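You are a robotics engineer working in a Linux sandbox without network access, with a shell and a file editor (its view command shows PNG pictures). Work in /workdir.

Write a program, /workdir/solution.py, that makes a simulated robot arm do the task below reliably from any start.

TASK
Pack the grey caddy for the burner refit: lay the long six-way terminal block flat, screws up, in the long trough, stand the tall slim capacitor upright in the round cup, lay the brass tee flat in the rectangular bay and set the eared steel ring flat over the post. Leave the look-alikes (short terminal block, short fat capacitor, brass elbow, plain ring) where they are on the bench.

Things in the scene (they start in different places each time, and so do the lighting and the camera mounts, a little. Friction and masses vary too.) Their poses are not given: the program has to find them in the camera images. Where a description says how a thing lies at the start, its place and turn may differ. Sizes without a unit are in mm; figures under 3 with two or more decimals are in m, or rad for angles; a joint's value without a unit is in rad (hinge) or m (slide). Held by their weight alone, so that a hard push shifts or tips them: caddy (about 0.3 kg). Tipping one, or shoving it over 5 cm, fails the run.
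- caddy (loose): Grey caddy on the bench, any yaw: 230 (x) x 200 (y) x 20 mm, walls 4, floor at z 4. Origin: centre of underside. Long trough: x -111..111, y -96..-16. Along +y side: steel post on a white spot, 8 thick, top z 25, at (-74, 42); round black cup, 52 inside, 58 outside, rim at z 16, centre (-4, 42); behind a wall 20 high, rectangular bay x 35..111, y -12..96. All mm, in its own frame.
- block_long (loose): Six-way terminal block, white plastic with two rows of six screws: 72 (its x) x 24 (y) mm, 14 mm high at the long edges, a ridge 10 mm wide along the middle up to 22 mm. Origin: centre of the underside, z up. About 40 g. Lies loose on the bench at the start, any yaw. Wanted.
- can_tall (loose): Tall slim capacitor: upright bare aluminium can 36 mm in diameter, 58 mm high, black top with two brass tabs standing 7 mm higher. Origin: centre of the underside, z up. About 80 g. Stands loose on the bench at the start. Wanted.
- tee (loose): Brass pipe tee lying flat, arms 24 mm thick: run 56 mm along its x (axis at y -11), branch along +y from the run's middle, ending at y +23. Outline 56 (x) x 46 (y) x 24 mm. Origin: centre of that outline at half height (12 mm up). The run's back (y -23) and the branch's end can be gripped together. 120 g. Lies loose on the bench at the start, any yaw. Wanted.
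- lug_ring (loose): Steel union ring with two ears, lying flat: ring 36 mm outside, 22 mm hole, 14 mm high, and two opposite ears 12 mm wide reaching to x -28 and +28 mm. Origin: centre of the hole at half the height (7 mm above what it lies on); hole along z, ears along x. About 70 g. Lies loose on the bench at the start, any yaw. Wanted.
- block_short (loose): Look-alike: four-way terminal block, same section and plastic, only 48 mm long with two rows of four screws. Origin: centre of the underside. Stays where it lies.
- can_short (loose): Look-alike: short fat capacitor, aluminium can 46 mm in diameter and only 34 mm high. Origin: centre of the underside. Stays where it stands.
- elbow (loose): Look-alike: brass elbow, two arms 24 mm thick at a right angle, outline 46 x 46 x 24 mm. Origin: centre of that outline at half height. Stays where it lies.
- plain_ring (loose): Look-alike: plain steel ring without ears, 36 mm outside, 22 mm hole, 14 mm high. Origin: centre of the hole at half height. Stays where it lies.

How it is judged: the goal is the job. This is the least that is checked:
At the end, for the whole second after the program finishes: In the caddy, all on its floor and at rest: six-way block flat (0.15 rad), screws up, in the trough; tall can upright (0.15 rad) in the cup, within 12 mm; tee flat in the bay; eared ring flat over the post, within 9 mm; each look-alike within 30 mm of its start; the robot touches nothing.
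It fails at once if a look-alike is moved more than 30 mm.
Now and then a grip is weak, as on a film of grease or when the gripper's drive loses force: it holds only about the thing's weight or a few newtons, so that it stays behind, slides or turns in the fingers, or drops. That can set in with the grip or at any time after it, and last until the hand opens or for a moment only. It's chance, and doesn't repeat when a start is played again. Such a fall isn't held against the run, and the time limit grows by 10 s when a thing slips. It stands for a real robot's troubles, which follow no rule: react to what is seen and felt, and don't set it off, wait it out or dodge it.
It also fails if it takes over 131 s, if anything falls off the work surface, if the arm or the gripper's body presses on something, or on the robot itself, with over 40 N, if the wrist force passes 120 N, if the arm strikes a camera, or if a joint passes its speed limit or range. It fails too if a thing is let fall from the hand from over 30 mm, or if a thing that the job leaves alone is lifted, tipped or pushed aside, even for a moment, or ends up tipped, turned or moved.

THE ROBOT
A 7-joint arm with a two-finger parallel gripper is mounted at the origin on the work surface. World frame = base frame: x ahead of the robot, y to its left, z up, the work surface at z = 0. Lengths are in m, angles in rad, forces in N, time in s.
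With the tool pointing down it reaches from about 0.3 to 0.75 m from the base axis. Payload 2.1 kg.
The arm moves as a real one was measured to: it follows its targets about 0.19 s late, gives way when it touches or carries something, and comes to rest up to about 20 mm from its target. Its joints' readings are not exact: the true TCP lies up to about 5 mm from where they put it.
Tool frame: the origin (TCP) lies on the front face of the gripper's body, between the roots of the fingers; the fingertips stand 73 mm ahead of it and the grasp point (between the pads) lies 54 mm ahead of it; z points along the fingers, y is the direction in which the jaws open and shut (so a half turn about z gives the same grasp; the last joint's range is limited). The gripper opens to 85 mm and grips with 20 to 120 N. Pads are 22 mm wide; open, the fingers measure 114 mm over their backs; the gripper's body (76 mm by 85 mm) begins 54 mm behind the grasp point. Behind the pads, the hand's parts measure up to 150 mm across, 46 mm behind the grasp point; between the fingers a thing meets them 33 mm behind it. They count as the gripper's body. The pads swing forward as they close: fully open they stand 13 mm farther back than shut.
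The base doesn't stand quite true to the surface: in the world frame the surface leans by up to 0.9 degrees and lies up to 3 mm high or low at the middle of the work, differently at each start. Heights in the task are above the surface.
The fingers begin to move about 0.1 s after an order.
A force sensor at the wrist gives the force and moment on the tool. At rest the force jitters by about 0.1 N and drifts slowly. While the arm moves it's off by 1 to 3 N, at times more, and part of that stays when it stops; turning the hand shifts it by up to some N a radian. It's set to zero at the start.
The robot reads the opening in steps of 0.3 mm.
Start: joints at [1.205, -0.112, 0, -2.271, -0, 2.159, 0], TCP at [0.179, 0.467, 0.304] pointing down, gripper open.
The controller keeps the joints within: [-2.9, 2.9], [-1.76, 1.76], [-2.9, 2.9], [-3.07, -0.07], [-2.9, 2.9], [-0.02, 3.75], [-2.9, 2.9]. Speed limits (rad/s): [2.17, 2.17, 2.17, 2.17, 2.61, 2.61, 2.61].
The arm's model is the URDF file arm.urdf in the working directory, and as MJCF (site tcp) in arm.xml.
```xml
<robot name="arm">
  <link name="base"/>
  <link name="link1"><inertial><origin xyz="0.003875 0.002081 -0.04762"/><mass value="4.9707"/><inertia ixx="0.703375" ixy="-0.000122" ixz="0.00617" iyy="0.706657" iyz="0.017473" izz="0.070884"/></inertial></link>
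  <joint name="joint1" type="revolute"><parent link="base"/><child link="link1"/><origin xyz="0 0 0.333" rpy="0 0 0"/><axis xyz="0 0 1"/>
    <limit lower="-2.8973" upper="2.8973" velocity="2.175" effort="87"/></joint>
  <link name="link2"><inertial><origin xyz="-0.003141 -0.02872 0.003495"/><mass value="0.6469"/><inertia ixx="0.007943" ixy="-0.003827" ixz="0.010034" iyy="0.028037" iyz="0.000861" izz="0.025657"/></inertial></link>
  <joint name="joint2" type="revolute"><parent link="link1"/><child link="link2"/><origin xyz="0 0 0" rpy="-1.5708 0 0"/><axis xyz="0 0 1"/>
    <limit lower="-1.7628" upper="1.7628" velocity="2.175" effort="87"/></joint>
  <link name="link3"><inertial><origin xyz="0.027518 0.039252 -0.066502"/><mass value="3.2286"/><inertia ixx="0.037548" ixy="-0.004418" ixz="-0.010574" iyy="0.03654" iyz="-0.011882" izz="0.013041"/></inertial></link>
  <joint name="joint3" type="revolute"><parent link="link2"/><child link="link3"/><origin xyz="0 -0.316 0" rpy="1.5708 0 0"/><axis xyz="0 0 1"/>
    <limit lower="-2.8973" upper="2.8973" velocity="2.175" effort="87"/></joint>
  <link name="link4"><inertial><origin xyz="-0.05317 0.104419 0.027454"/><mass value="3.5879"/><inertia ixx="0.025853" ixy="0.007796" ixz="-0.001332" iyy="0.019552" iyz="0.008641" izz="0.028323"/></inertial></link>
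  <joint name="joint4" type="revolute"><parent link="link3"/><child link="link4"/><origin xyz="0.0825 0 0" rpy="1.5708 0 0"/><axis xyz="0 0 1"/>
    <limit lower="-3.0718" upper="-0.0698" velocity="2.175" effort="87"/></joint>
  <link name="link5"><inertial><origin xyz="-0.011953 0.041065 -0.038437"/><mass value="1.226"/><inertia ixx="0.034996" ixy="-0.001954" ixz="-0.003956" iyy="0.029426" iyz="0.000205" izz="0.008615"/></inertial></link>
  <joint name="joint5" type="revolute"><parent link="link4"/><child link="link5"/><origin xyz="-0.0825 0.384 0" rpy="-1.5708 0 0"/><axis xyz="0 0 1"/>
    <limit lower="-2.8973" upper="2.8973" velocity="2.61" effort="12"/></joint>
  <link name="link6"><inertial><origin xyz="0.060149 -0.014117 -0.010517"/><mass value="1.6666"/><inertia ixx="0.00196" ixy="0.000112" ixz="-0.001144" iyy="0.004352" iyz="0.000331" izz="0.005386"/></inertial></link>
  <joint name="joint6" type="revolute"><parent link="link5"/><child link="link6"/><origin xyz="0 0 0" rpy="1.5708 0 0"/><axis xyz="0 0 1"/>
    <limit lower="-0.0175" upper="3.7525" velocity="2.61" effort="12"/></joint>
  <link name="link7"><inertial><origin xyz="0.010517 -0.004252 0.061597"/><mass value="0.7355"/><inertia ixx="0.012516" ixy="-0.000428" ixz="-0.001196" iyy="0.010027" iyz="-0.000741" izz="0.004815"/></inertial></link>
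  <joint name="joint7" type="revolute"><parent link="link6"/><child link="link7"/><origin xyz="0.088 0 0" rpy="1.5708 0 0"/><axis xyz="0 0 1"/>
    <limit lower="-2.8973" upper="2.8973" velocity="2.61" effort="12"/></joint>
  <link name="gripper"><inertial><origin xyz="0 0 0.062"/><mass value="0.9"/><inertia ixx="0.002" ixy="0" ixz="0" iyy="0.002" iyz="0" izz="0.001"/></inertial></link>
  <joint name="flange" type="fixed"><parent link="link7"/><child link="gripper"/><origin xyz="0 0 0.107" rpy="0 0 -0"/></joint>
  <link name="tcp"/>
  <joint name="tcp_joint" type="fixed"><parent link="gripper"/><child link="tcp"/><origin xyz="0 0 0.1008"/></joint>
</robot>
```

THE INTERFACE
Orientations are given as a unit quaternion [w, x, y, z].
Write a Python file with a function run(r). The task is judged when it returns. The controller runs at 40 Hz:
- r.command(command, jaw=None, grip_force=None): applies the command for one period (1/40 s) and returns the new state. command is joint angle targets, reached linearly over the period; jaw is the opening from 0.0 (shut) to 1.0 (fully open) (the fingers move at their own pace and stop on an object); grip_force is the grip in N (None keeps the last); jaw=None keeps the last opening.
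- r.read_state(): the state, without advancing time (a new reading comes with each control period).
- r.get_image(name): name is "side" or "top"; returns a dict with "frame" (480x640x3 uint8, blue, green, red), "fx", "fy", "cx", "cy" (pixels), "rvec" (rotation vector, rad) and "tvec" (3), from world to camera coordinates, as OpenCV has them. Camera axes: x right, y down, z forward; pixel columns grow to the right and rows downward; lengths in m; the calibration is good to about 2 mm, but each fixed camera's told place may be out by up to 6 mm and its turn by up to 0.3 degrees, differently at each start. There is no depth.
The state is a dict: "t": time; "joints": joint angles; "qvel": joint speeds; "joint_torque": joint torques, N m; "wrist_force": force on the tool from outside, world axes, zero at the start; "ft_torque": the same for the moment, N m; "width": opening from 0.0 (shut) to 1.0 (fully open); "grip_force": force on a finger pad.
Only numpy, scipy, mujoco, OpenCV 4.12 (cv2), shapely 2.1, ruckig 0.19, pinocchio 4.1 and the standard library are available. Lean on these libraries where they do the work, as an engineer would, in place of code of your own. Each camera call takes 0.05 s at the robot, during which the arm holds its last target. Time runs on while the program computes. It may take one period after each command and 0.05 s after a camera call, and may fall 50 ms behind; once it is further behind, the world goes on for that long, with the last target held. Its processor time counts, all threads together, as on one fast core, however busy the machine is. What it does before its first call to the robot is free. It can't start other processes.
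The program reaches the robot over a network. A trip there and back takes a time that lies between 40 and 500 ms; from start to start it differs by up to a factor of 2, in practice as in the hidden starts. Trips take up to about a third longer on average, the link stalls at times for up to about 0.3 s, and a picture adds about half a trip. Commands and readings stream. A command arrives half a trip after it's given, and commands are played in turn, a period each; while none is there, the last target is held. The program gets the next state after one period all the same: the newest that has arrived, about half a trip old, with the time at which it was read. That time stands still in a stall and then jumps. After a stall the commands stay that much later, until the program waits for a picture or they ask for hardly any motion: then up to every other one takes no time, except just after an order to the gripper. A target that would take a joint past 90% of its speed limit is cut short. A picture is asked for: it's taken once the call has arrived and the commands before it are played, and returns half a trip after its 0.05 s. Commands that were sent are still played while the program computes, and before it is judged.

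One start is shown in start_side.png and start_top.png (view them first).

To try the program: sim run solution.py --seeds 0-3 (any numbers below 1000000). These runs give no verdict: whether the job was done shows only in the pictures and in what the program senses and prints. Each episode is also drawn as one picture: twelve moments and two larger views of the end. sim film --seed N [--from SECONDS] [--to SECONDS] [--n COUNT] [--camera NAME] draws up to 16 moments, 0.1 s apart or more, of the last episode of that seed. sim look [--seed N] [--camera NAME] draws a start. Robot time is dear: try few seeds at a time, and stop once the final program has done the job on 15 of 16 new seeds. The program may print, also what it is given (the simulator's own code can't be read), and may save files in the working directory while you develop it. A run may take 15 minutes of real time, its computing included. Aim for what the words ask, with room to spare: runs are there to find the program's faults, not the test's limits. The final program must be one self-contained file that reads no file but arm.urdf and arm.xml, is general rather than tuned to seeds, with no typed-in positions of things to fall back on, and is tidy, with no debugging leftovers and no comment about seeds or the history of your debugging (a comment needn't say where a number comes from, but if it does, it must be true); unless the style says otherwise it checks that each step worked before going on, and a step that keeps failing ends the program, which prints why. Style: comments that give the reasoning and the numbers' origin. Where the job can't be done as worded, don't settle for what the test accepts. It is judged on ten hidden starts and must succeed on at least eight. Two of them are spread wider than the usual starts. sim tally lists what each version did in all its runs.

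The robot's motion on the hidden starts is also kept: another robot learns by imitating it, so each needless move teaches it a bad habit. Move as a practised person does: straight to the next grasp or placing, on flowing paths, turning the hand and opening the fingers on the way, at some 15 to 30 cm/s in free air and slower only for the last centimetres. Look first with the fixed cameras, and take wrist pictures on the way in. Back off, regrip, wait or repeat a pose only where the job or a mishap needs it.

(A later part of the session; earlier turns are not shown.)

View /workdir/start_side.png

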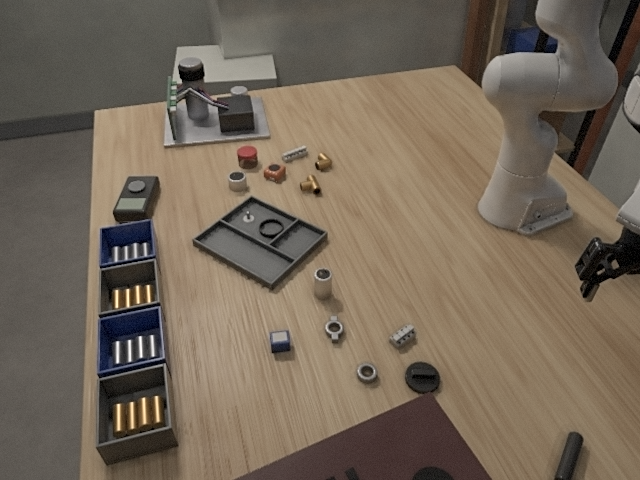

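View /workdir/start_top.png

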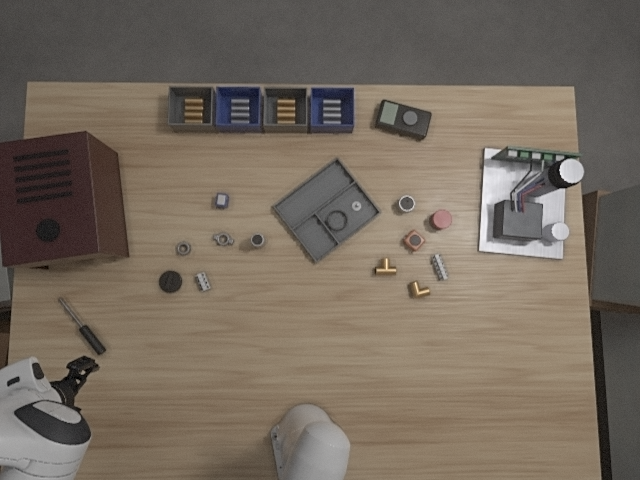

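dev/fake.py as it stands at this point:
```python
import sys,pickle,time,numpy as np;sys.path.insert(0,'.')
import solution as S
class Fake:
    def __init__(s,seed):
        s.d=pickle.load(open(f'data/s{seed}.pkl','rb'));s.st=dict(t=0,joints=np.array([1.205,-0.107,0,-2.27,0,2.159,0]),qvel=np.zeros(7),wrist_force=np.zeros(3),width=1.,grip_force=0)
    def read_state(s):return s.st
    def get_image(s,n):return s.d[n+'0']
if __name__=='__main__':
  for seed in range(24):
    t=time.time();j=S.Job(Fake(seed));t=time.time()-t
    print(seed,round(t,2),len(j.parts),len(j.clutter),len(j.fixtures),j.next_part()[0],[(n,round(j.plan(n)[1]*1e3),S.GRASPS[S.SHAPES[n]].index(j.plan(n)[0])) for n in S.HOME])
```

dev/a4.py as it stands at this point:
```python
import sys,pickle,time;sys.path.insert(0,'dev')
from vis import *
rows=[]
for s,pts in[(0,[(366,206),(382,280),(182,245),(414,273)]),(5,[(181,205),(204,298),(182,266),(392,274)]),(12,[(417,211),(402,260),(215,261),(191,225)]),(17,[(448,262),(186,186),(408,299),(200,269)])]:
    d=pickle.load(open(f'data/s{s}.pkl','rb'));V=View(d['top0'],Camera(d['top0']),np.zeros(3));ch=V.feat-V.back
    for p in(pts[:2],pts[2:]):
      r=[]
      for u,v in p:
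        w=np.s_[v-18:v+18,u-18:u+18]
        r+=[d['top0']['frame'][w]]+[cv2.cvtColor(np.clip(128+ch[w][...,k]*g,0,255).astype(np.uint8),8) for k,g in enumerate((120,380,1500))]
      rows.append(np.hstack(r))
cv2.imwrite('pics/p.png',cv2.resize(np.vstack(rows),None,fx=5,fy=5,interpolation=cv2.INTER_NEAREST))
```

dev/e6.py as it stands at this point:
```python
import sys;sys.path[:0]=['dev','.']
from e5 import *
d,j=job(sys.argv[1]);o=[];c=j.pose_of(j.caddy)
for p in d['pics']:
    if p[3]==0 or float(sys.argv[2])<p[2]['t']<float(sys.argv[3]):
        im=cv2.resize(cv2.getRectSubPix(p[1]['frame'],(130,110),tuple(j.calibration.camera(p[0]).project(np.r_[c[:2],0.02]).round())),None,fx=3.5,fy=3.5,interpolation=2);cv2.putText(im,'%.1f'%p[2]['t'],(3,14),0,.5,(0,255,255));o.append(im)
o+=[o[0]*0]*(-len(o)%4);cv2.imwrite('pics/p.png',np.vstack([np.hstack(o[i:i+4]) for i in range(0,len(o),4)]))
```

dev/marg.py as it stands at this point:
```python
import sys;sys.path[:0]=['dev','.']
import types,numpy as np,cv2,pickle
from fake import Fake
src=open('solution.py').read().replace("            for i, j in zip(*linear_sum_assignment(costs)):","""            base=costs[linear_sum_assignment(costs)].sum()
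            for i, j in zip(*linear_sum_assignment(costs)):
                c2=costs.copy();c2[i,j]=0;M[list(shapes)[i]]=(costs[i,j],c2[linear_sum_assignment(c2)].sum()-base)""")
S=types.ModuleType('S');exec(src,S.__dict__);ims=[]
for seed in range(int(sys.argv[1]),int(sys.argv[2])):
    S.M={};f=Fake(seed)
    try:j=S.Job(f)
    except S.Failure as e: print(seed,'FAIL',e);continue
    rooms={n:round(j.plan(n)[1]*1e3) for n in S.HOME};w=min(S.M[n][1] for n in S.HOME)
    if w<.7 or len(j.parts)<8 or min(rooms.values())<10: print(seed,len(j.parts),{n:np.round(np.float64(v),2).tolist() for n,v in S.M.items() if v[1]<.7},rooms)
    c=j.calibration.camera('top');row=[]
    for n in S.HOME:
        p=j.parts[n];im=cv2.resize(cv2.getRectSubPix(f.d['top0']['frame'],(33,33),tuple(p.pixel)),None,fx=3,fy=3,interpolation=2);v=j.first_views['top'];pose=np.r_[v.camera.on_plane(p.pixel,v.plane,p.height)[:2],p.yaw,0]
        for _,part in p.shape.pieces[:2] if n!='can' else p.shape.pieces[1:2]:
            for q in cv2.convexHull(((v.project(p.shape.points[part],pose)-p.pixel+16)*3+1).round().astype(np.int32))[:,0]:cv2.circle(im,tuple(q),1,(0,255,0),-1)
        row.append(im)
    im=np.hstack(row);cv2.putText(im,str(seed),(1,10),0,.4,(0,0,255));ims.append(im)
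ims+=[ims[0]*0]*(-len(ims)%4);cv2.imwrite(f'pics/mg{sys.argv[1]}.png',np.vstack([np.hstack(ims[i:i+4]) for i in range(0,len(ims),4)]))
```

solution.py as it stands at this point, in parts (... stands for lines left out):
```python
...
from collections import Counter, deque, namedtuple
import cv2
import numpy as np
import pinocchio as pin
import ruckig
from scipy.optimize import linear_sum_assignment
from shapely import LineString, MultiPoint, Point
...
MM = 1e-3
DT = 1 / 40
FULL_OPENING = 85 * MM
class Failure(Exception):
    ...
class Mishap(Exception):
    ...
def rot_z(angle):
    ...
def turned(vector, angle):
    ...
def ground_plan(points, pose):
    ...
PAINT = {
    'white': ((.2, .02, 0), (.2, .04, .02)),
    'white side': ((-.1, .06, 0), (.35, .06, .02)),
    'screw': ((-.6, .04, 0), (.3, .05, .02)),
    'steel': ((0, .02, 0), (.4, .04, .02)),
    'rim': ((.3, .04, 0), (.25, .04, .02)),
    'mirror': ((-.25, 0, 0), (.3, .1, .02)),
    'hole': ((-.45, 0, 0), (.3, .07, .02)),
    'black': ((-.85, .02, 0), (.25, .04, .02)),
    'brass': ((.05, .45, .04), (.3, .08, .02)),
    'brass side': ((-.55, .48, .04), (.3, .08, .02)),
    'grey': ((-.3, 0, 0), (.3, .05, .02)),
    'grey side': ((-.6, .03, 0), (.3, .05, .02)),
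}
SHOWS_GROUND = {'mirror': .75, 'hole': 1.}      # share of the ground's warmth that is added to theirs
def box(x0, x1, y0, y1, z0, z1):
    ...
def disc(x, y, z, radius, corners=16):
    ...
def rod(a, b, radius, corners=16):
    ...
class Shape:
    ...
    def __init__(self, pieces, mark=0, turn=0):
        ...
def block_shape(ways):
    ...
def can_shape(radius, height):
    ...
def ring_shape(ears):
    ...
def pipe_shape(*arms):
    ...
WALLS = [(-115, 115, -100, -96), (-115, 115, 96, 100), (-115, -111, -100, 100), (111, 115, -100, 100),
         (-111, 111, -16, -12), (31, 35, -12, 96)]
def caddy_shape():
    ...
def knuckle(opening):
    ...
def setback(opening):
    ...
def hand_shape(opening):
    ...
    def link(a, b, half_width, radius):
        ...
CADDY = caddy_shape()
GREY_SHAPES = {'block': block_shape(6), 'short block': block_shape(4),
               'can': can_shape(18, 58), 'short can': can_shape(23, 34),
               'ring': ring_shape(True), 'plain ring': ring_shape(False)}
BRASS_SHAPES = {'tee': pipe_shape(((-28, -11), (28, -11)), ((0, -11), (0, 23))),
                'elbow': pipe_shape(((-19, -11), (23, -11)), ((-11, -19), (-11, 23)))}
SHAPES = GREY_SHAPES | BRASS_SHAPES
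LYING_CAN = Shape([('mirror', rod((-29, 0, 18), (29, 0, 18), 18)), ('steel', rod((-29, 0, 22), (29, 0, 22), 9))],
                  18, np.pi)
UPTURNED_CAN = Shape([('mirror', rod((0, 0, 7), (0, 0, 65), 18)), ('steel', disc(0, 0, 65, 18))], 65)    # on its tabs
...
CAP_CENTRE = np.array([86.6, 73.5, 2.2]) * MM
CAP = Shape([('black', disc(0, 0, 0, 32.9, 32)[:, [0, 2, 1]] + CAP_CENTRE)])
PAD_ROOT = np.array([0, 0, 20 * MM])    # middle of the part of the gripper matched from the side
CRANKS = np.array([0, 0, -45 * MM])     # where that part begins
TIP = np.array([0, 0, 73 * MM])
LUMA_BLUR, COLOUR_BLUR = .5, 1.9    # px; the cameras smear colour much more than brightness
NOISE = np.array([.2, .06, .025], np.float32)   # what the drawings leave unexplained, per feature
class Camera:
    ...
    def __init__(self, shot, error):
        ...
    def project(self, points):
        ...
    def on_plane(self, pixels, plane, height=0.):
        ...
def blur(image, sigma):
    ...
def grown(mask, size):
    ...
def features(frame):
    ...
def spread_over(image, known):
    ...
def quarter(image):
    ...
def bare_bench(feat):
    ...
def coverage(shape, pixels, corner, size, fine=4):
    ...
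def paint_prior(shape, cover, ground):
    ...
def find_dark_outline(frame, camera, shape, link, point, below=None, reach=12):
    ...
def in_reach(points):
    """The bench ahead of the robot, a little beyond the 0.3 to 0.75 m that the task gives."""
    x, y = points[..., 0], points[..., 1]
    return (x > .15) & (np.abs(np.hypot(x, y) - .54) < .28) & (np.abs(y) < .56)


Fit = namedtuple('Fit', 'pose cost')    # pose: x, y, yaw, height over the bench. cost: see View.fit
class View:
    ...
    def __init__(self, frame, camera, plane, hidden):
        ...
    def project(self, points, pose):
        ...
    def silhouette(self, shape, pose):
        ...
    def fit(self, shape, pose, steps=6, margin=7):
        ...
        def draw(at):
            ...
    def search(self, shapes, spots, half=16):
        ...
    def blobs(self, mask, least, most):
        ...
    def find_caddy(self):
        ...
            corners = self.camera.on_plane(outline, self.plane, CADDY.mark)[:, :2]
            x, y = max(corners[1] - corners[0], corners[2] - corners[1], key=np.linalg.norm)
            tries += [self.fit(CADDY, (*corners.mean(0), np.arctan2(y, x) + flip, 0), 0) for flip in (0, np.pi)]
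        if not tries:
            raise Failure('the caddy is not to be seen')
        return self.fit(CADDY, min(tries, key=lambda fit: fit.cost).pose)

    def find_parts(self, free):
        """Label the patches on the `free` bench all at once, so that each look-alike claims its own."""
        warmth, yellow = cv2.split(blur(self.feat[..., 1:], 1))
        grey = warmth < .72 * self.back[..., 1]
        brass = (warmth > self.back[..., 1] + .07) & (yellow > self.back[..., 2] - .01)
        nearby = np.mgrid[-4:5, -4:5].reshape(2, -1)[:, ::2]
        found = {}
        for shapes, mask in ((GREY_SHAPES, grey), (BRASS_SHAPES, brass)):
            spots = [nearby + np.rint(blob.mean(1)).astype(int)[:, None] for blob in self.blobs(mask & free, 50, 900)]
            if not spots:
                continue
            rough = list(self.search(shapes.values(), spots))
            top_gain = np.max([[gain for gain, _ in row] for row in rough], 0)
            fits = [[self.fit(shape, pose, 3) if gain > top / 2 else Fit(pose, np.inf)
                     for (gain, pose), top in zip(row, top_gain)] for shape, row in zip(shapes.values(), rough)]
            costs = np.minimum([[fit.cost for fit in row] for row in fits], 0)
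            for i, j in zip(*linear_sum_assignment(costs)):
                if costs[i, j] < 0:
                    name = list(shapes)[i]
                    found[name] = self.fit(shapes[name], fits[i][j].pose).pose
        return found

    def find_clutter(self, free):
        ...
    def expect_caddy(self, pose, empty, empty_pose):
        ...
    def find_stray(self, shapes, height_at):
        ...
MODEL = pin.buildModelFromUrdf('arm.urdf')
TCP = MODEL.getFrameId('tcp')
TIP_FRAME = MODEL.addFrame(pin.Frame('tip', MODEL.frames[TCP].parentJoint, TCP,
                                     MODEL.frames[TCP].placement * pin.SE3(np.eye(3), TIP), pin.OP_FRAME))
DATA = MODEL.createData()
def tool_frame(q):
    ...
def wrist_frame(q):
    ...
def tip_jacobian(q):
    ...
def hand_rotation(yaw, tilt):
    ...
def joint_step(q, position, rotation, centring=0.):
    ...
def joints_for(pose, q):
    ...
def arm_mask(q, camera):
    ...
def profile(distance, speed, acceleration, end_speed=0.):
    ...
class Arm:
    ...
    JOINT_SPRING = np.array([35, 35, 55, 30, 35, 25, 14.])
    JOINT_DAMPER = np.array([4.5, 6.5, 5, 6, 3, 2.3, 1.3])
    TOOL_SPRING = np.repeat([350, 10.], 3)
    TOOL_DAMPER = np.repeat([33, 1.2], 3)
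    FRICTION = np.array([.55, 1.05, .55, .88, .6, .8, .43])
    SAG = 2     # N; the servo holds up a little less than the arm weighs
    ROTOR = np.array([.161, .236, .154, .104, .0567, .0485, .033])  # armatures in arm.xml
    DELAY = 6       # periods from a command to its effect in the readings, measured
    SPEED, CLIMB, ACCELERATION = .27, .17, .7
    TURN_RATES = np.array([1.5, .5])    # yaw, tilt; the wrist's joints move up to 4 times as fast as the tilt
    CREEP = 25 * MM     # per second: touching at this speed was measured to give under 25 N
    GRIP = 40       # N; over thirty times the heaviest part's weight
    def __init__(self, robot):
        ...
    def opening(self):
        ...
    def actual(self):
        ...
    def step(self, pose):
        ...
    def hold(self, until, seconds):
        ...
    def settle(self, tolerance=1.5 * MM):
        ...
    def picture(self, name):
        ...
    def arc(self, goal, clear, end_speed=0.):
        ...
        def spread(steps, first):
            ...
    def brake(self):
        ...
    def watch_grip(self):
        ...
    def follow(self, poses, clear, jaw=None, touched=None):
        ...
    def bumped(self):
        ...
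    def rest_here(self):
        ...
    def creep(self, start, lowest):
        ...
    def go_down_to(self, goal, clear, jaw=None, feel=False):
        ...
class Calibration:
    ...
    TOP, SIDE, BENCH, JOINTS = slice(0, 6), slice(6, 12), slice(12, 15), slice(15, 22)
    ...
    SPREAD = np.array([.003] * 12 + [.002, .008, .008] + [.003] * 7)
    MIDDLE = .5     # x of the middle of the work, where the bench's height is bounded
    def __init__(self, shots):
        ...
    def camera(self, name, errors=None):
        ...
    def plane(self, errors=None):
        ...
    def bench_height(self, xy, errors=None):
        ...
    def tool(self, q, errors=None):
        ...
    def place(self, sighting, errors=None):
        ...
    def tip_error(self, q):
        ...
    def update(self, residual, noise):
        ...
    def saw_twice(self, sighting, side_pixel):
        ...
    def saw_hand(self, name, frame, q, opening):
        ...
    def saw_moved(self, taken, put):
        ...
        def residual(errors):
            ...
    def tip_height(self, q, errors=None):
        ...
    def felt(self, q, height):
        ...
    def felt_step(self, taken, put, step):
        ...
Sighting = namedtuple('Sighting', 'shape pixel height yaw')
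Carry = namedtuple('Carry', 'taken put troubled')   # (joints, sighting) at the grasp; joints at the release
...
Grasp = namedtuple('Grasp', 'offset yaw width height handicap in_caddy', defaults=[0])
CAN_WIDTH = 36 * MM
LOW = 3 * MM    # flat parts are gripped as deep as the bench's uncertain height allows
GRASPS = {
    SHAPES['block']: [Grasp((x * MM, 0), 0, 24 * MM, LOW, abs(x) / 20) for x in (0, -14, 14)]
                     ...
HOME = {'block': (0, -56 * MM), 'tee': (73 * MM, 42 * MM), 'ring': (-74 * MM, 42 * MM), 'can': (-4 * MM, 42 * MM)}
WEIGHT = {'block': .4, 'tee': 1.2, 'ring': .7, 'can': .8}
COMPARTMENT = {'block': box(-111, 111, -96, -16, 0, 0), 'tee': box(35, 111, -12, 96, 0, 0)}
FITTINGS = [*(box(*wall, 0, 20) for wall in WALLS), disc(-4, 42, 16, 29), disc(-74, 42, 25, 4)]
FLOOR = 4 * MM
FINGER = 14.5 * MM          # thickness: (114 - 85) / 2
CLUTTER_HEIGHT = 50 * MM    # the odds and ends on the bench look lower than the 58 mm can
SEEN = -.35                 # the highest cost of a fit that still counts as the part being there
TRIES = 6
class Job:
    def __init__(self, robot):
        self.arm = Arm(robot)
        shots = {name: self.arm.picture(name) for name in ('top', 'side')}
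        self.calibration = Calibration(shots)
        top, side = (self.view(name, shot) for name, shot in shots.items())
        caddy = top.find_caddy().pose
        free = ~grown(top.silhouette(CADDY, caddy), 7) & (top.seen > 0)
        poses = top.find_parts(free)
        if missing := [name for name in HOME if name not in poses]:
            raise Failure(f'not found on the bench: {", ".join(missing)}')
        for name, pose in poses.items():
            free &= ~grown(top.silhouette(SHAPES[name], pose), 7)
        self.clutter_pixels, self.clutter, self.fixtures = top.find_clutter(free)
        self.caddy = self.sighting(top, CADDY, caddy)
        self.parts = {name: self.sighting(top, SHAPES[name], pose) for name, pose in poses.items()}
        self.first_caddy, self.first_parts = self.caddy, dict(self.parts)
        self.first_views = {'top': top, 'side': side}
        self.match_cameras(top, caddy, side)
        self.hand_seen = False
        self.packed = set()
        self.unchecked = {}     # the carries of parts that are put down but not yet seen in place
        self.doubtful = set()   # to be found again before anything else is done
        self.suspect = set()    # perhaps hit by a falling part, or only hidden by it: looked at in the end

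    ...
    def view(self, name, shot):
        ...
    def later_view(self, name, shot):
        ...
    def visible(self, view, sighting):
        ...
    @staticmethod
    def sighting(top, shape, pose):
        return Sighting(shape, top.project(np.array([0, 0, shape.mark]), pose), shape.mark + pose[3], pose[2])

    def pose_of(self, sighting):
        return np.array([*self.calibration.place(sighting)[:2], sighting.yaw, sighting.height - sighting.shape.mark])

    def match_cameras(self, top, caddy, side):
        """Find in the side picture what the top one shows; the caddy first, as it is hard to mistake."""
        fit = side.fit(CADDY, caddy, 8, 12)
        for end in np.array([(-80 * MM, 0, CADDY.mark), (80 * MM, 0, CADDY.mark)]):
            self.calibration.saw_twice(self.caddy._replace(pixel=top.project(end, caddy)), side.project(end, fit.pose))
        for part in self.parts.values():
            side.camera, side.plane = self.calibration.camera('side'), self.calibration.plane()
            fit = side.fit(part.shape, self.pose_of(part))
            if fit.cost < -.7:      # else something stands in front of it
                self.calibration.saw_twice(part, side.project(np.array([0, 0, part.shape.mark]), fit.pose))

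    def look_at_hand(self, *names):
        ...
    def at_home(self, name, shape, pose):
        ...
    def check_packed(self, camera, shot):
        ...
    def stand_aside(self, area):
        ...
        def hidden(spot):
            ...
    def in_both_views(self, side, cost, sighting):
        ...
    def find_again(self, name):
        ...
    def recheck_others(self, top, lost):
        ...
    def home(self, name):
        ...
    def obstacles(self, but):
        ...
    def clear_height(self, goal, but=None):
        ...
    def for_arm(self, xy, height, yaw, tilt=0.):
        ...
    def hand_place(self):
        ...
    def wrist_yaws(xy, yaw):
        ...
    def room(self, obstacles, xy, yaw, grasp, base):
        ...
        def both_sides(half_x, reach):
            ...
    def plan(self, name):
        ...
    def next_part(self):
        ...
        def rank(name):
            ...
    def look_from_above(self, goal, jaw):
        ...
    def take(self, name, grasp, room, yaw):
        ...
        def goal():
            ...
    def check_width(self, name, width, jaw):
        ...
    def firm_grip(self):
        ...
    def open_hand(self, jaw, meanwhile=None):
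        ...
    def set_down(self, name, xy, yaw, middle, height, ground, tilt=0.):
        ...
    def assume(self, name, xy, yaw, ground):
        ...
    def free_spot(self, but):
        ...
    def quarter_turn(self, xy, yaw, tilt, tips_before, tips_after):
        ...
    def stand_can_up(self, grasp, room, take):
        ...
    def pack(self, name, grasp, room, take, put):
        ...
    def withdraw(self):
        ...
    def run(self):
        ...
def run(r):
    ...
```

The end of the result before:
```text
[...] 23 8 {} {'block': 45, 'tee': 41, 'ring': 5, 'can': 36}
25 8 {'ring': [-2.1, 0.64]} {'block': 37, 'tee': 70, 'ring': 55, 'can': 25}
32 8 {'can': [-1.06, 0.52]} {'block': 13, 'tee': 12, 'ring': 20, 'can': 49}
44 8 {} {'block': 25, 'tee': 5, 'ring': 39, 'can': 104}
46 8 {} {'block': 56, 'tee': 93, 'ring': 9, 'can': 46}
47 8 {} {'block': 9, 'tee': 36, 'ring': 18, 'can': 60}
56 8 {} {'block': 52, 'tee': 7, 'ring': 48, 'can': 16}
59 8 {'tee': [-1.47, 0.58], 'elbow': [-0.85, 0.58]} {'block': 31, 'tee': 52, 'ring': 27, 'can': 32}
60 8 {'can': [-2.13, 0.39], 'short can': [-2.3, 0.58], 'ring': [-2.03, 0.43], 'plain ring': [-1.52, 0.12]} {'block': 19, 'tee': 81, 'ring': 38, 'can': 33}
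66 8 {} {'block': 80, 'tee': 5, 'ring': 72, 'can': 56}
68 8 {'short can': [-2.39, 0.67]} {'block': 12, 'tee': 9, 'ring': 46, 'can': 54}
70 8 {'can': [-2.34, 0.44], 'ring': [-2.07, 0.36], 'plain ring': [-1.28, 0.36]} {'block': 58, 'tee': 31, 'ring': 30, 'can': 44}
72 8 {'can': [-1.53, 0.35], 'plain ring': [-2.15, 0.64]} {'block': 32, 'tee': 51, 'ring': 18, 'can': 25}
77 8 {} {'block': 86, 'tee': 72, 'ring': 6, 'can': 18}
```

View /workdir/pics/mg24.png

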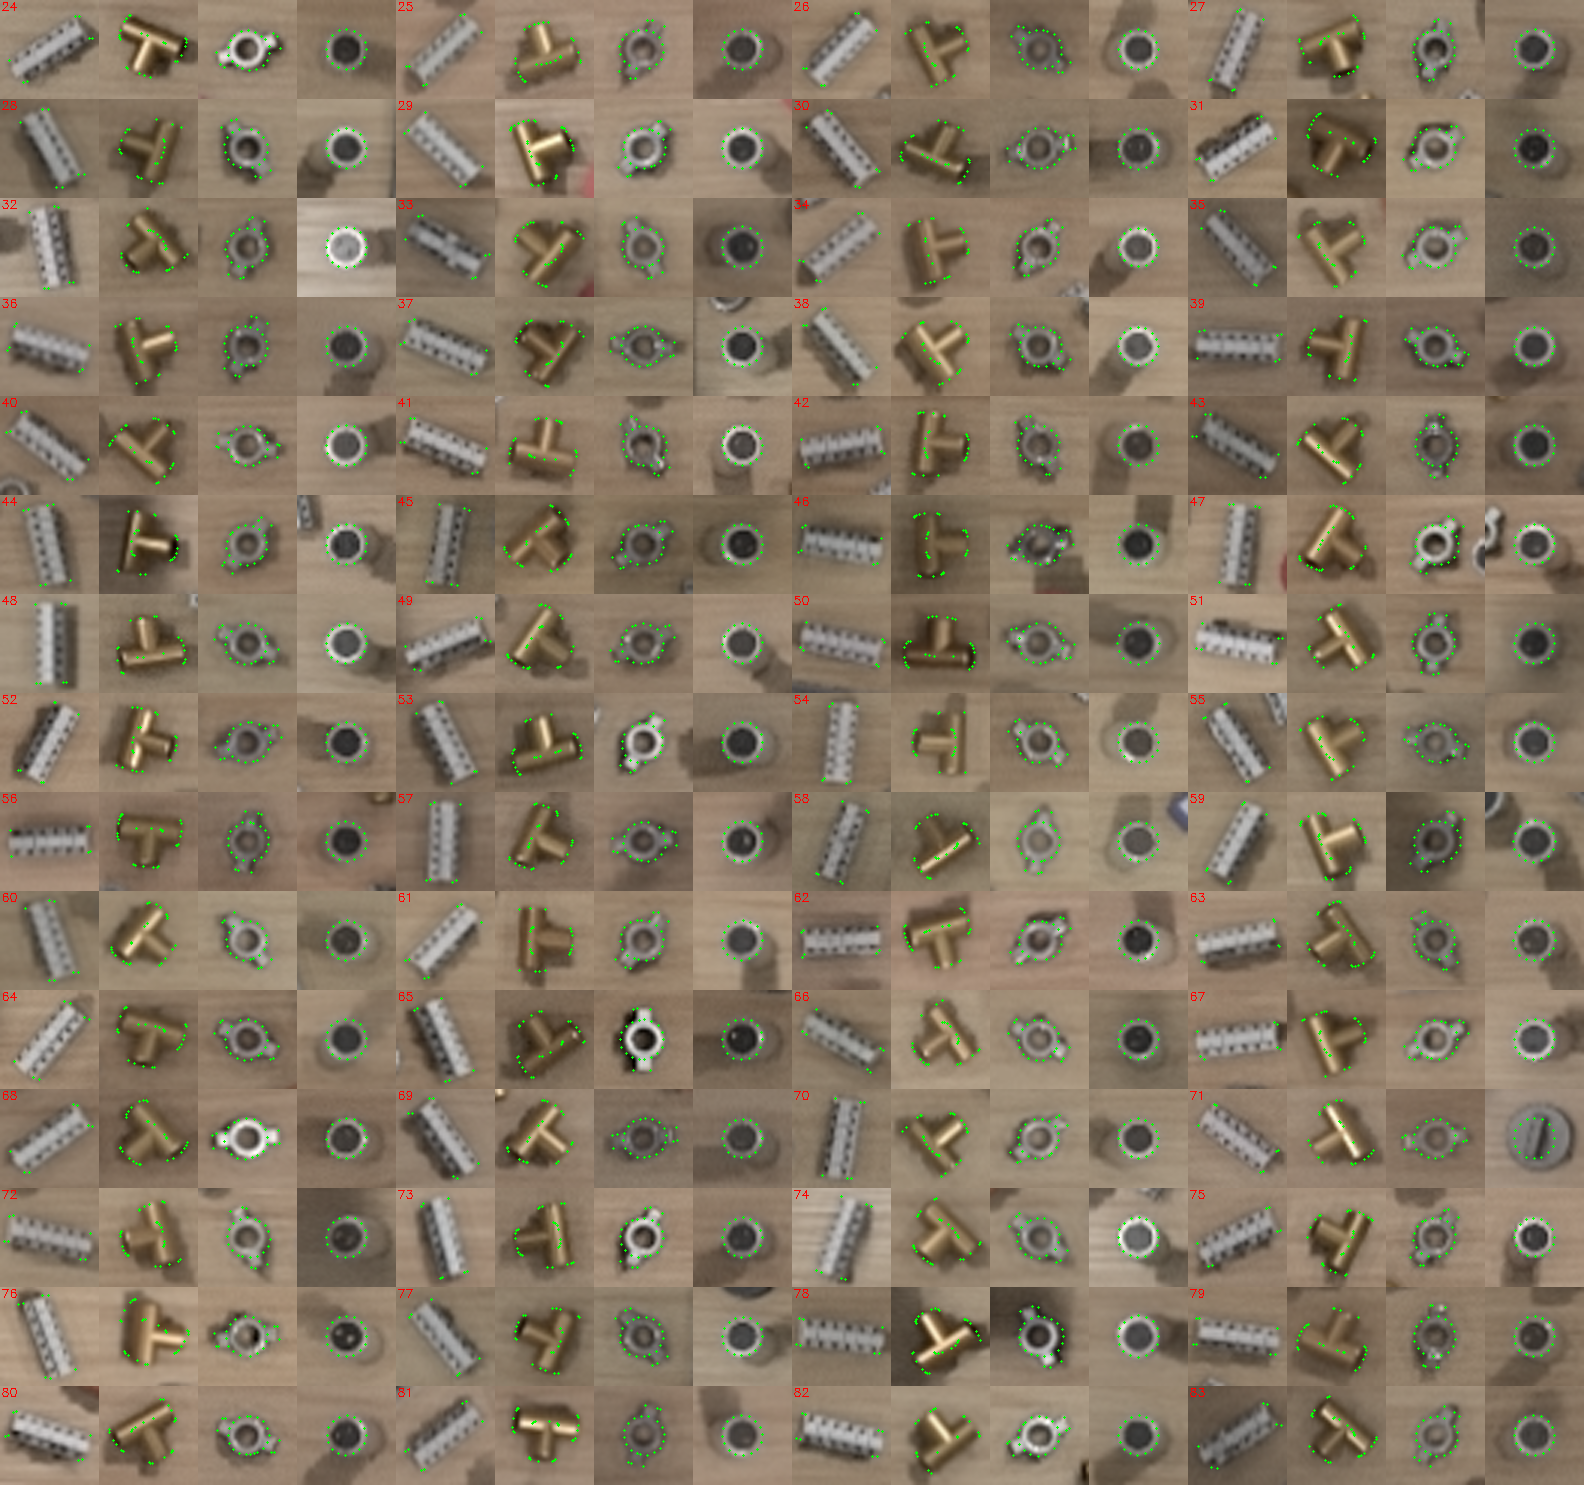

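```bash
cd /workdir; python - <<'E'
import pickle,cv2,numpy as np
o=[]
for s in(71,60,32):
    d=pickle.load(open(f'data/s{s}.pkl','rb'));o.append(np.hstack([d['top0']['frame'][130:370,120:500],d['side0']['frame'][130:450,130:500][::1][:240]]))
cv2.imwrite('pics/p.png',cv2.resize(np.vstack(o),None,fx=2.2,fy=2.2,interpolation=2))
E
cat > dev/one.py <<'E'
import sys;sys.path[:0]=['dev','.']
import types,numpy as np
from fake import Fake
np.set_printoptions(precision=2,suppress=True,linewidth=190)
src=open('solution.py').read().replace("            for i, j in zip(*linear_sum_assignment(costs)):","            print(np.array([s.mean(1)[::-1] for s in spots]).T);print(costs)\n            for i, j in zip(*linear_sum_assignment(costs)):")
S=types.ModuleType('S');exec(src,S.__dict__)
for s in sys.argv[1:]:S.Job(Fake(s))
E
python dev/one.py 71 60
```

View /workdir/pics/p.png

```text
[[396. 187. 206. 403. 184. 413. 243.]
 [149. 194. 231. 240. 270. 272. 281.]]
[[-0.66 -0.57 -1.21  0.   -0.98  0.   -3.17]
 [-1.1  -0.67 -2.59 -1.13 -1.13  0.   -1.82]
 [-1.71 -0.17 -0.52  0.   -0.99  0.    0.  ]
 [-2.81 -0.79  0.    0.   -1.34  0.    0.  ]
 [-1.69  0.   -1.16 -2.71 -0.97 -0.78 -0.75]
 [-1.79  0.   -0.74 -1.62 -0.5  -1.92 -0.51]]
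[[243. 241.]
 [190. 232.]]
[[-1.25 -1.09]
 [-1.04 -1.74]]
[[171. 443. 208. 186. 386. 206. 182. 418.]
 [192. 191. 198. 219. 237. 248. 258. 281.]]
[[-1.53 -0.7   0.    0.   -0.89  0.   -2.92  0.  ]
 [-3.02 -0.59 -0.89 -0.34 -1.44 -0.52 -1.88 -0.77]
 [-0.82 -0.15 -1.56 -1.21 -0.85 -2.13 -0.48 -0.8 ]
 [-0.78 -0.94 -2.3  -1.36 -0.46  0.   -0.48  0.  ]
 [-1.46  0.   -1.76 -1.61 -2.03 -1.6  -0.78 -1.29]
 [-0.78  0.   -1.88 -1.4  -1.3  -2.04 -0.54 -1.52]]
[[391. 225.]
 [176. 274.]]
[[-1.82 -1.36]
 [-1.47 -1.84]]
```

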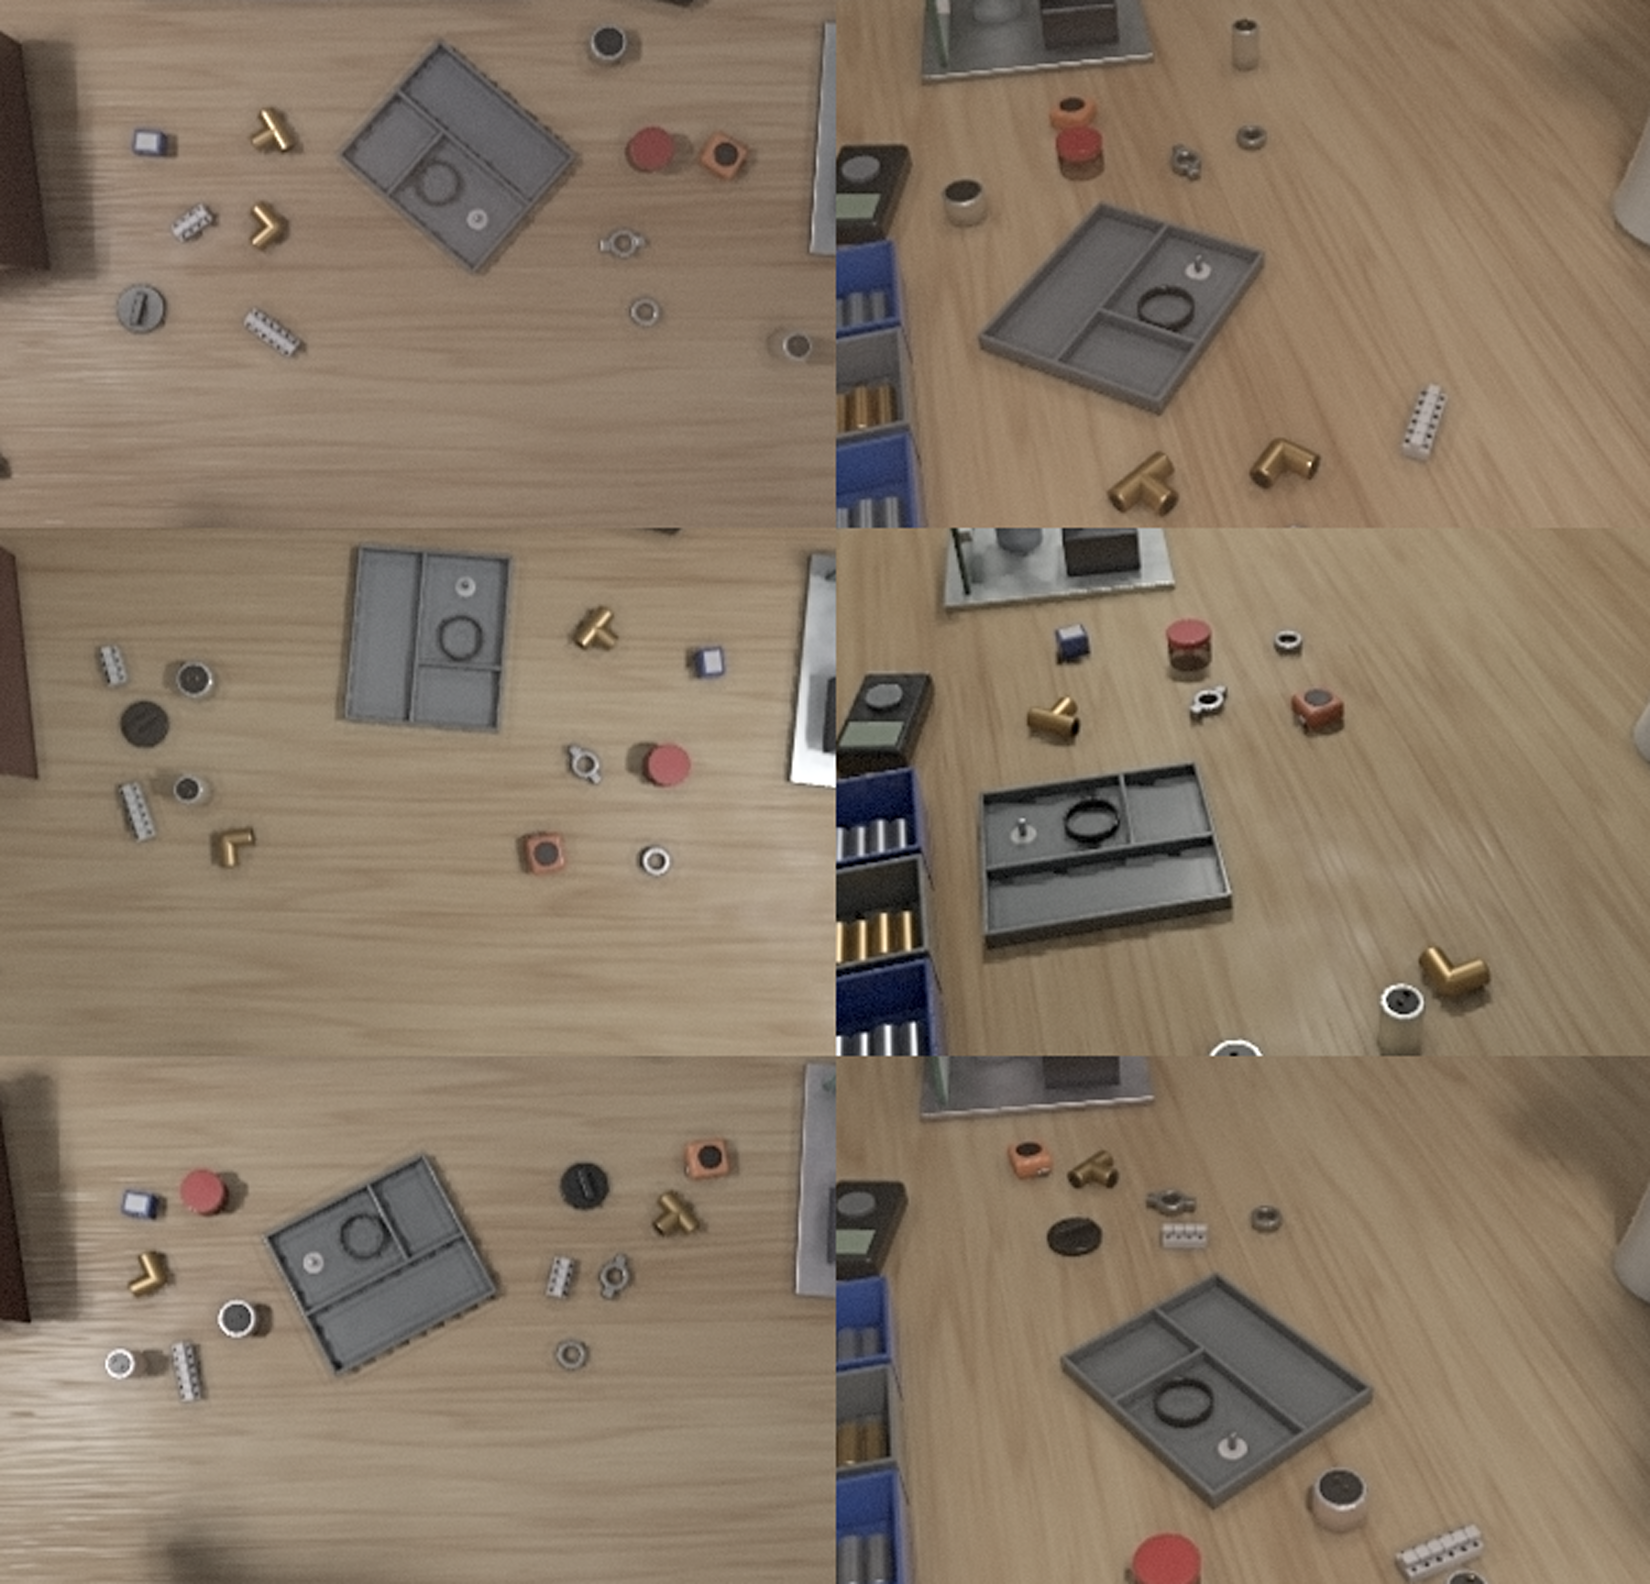

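```bash
cd /workdir; python - <<'E'
import sys;sys.path[:0]=['dev','.']
from fake import *;import cv2
j=S.Job(Fake(71));v=j.first_views['top'];print(v.camera.on_plane(np.array([482.,287]),v.plane))
w=S.blur(v.feat[...,1],1);print((w/v.back[...,1])[279:296,474:491].round(1)[::2], v.back[287,482])
exec(open('dev/ed.py').read())
rep("(np.abs(y) < .56)","(np.abs(y) < .62)")
rep("""    def find_parts(self, free):
        \"\"\"Label the patches on the `free` bench all at once, so that each look-alike claims its own.\"\"\"
""","""    def find_parts(self, free, side):
        \"\"\"Label the patches on the `free` bench all at once, so that each look-alike claims its own.

        The `side` view has a say, as it tells heights apart and has its glare in other places.
        \"\"\"
        def second_opinion(shape, fit):
            other = side.fit(shape, fit.pose, 2)
            return np.clip(other.cost, -2, 0) if np.linalg.norm((other.pose - fit.pose)[:2]) < 7 * MM else 0

""")
rep("""            costs = np.minimum([[fit.cost for fit in row] for row in fits], 0)
""","""            costs = np.array([[fit.cost + .7 * second_opinion(shape, fit) if fit.cost < -.5 else min(fit.cost, 0)
                               for fit in row] for shape, row in zip(shapes.values(), fits)])
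""")
rep("""        free = ~grown(top.silhouette(CADDY, caddy), 7) & (top.seen > 0)
        poses = top.find_parts(free)
""","""        self.caddy = self.sighting(top, CADDY, caddy)
        self.match_caddy(top, side, caddy)
        free = ~grown(top.silhouette(CADDY, self.pose_of(self.caddy)), 7) & (top.seen > 0)
        poses = top.find_parts(free, side)
""")
rep("""        self.caddy = self.sighting(top, CADDY, caddy)
        self.parts""","        self.parts")
rep("self.match_cameras(top, caddy, side)","self.match_parts(side)")
rep('''    def match_cameras(self, top, caddy, side):
        """Find in the side picture what the top one shows; the caddy first, as it is hard to mistake."""''','''    def refresh(self, name, view):
        view.camera, view.plane = self.calibration.camera(name), self.calibration.plane()

    def match_caddy(self, top, side, caddy):
        """Bring the two cameras to agree, first on the caddy, which is hard to mistake."""''')
rep("""        for part in self.parts.values():
            side.camera, side.plane = self.calibration.camera('side'), self.calibration.plane()
""","""        self.refresh('top', top)
        self.refresh('side', side)

    def match_parts(self, side):
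        for part in self.parts.values():
            self.refresh('side', side)
""")
save()
E
```

```text
[ 0.35927989 -0.46744683  0.        ]
[[1.  1.  1.  1.  0.9 0.9 0.9 0.9 0.9 0.9 1.  1.  1.  1.  1.  1.  1. ]
 [1.  0.9 0.9 0.9 0.8 0.8 0.8 0.8 0.8 0.8 0.8 0.9 0.9 0.9 1.  1.  1. ]
 [0.9 0.8 0.8 0.7 0.7 0.7 0.7 0.8 0.8 0.8 0.8 0.8 0.8 0.8 0.9 1.  1. ]
 [0.8 0.8 0.7 0.6 0.7 0.7 0.8 0.9 0.9 0.9 0.9 0.8 0.8 0.8 0.8 0.9 1. ]
 [0.8 0.7 0.7 0.6 0.6 0.7 0.8 0.9 0.9 0.9 0.9 0.8 0.8 0.8 0.8 0.9 1. ]
 [0.9 0.8 0.7 0.7 0.6 0.7 0.7 0.8 0.8 0.8 0.8 0.8 0.8 0.8 0.9 0.9 1. ]
 [0.9 0.9 0.8 0.8 0.7 0.7 0.7 0.7 0.7 0.7 0.8 0.8 0.8 0.9 0.9 1.  1. ]
 [1.  1.  1.  0.9 0.9 0.8 0.8 0.8 0.8 0.8 0.8 0.9 0.9 1.  1.  1.  1.1]
 [1.  1.  1.  1.  1.  1.  1.  1.  1.  1.  1.  1.  1.  1.  1.  1.1 1.1]] [ 4.7071753e+00  2.2761023e-01 -4.1462188e-03]
```

```bash
cd /workdir; python - <<'E'
exec(open('dev/ed.py').read())
cut("        grey = warmth < .72","            if not spots:","""        wood = self.back[..., 1]
        grey = [warmth < share * wood for share in (.72, .86)]
        brass = [(warmth > wood + more) & (yellow > self.back[..., 2] - .01) for more in (.07, .045)]
        nearby = np.mgrid[-4:5, -4:5].reshape(2, -1)[:, ::2]
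        found = {}
        for shapes, masks in ((GREY_SHAPES, grey), (BRASS_SHAPES, brass)):
            middles = []
            for mask in masks:      # the laxer test only adds what the strict one missed in pale light
                middles += [blob.mean(1) for blob in self.blobs(mask & free, 50, 900)
                            if all(np.linalg.norm(blob.mean(1) - other) > 14 for other in middles)]
            spots = [nearby + np.rint(middle).astype(int)[:, None] for middle in middles]
""")
save()
E
sed -i 's/if w<.7 or/S.N=0\n    if w<1 or/; s/v\[1\]<.7/v[1]<1/' dev/marg.py; sed -i 's/ or min(rooms.values())<10//' dev/marg.py
export OPENBLAS_NUM_THREADS=1; python dev/marg.py 0 24 & python dev/marg.py 24 54 & python dev/marg.py 54 84; wait; python dev/fake.py | cut -c1-20 | head -8
```

View /workdir/pics/mg54.png

```text
3 8 {'tee': [-3.08, 0.51], 'elbow': [-1.06, 0.51]} {'block': 37, 'tee': 40, 'ring': 17, 'can': 53}
7 8 {'tee': [-1.53, 0.64], 'elbow': [-2.65, 0.64]} {'block': 37, 'tee': 43, 'ring': 6, 'can': 19}
12 8 {'tee': [-1.55, 0.62], 'elbow': [-1.0, 0.62]} {'block': 34, 'tee': 12, 'ring': 15, 'can': 17}
13 8 {'tee': [-1.95, 0.17], 'elbow': [-2.45, 0.17]} {'block': 28, 'tee': 44, 'ring': 44, 'can': 105}
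18 8 {'tee': [-2.59, 0.96], 'elbow': [-3.04, 0.96]} {'block': 52, 'tee': 23, 'ring': 21, 'can': 119}
25 8 {'ring': [-2.33, 0.22]} {'block': 38, 'tee': 70, 'ring': 26, 'can': 26}
30 8 {'ring': [-2.55, 0.64], 'plain ring': [-2.94, 0.64]} {'block': 51, 'tee': 39, 'ring': 40, 'can': 46}
44 8 {'tee': [-1.77, 0.63], 'elbow': [-2.3, 0.63]} {'block': 26, 'tee': 5, 'ring': 40, 'can': 104}
48 8 {'short can': [-2.12, 0.68], 'ring': [-2.48, 0.54], 'plain ring': [-2.41, 0.54], 'tee': [-2.21, 0.64], 'elbow': [-3.04, 0.64]} {'block': 52, 'tee': 36, 'ring': 44, 'can': 108}
53 8 {'ring': [-2.69, 0.77]} {'block': 42, 'tee': 33, 'ring': 17, 'can': 44}
59 8 {'ring': [-2.49, 0.9], 'elbow': [-0.85, 0.85]} {'block': 28, 'tee': 49, 'ring': 27, 'can': 32}
60 8 {'ring': [-3.08, 0.98], 'plain ring': [-2.67, 0.98]} {'block': 19, 'tee': 79, 'ring': 36, 'can': 33}
65 8 {'ring': [-2.46, 0.67], 'plain ring': [-2.38, 0.86], 'tee': [-3.03, 0.98], 'elbow': [-2.45, 0.98]} {'block': 19, 'tee': 35, 'ring': 41, 'can': 16}
70 8 {'ring': [-3.48, 0.73], 'plain ring': [-2.22, 0.25]} {'block': 20, 'tee': 31, 'ring': 31, 'can': 44}
71 8 {'can': [-0.99, 0.7]} {'block': 78, 'tee': 59, 'ring': 40, 'can': 81}
72 8 {'can': [-1.53, 0.34]} {'block': 32, 'tee': 53, 'ring': 19, 'can': 24}
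76 8 {'tee': [-1.97, 0.92], 'elbow': [-2.37, 0.92]} {'block': 17, 'tee': 42, 'ring': 104, 'can': 21}
78 8 {'ring': [-1.47, 0.42]} {'block': 52, 'tee': 13, 'ring': 17, 'can': 21}
0 1.36 8 8 11677 blo
1 1.2 8 8 12249 bloc
2 1.16 8 9 12366 tee
3 1.06 8 8 11470 blo
4 1.24 8 6 12212 blo
5 1.15 8 8 11853 tee
6 1.12 8 6 11779 blo
7 1.13 8 6 11811 tee
```

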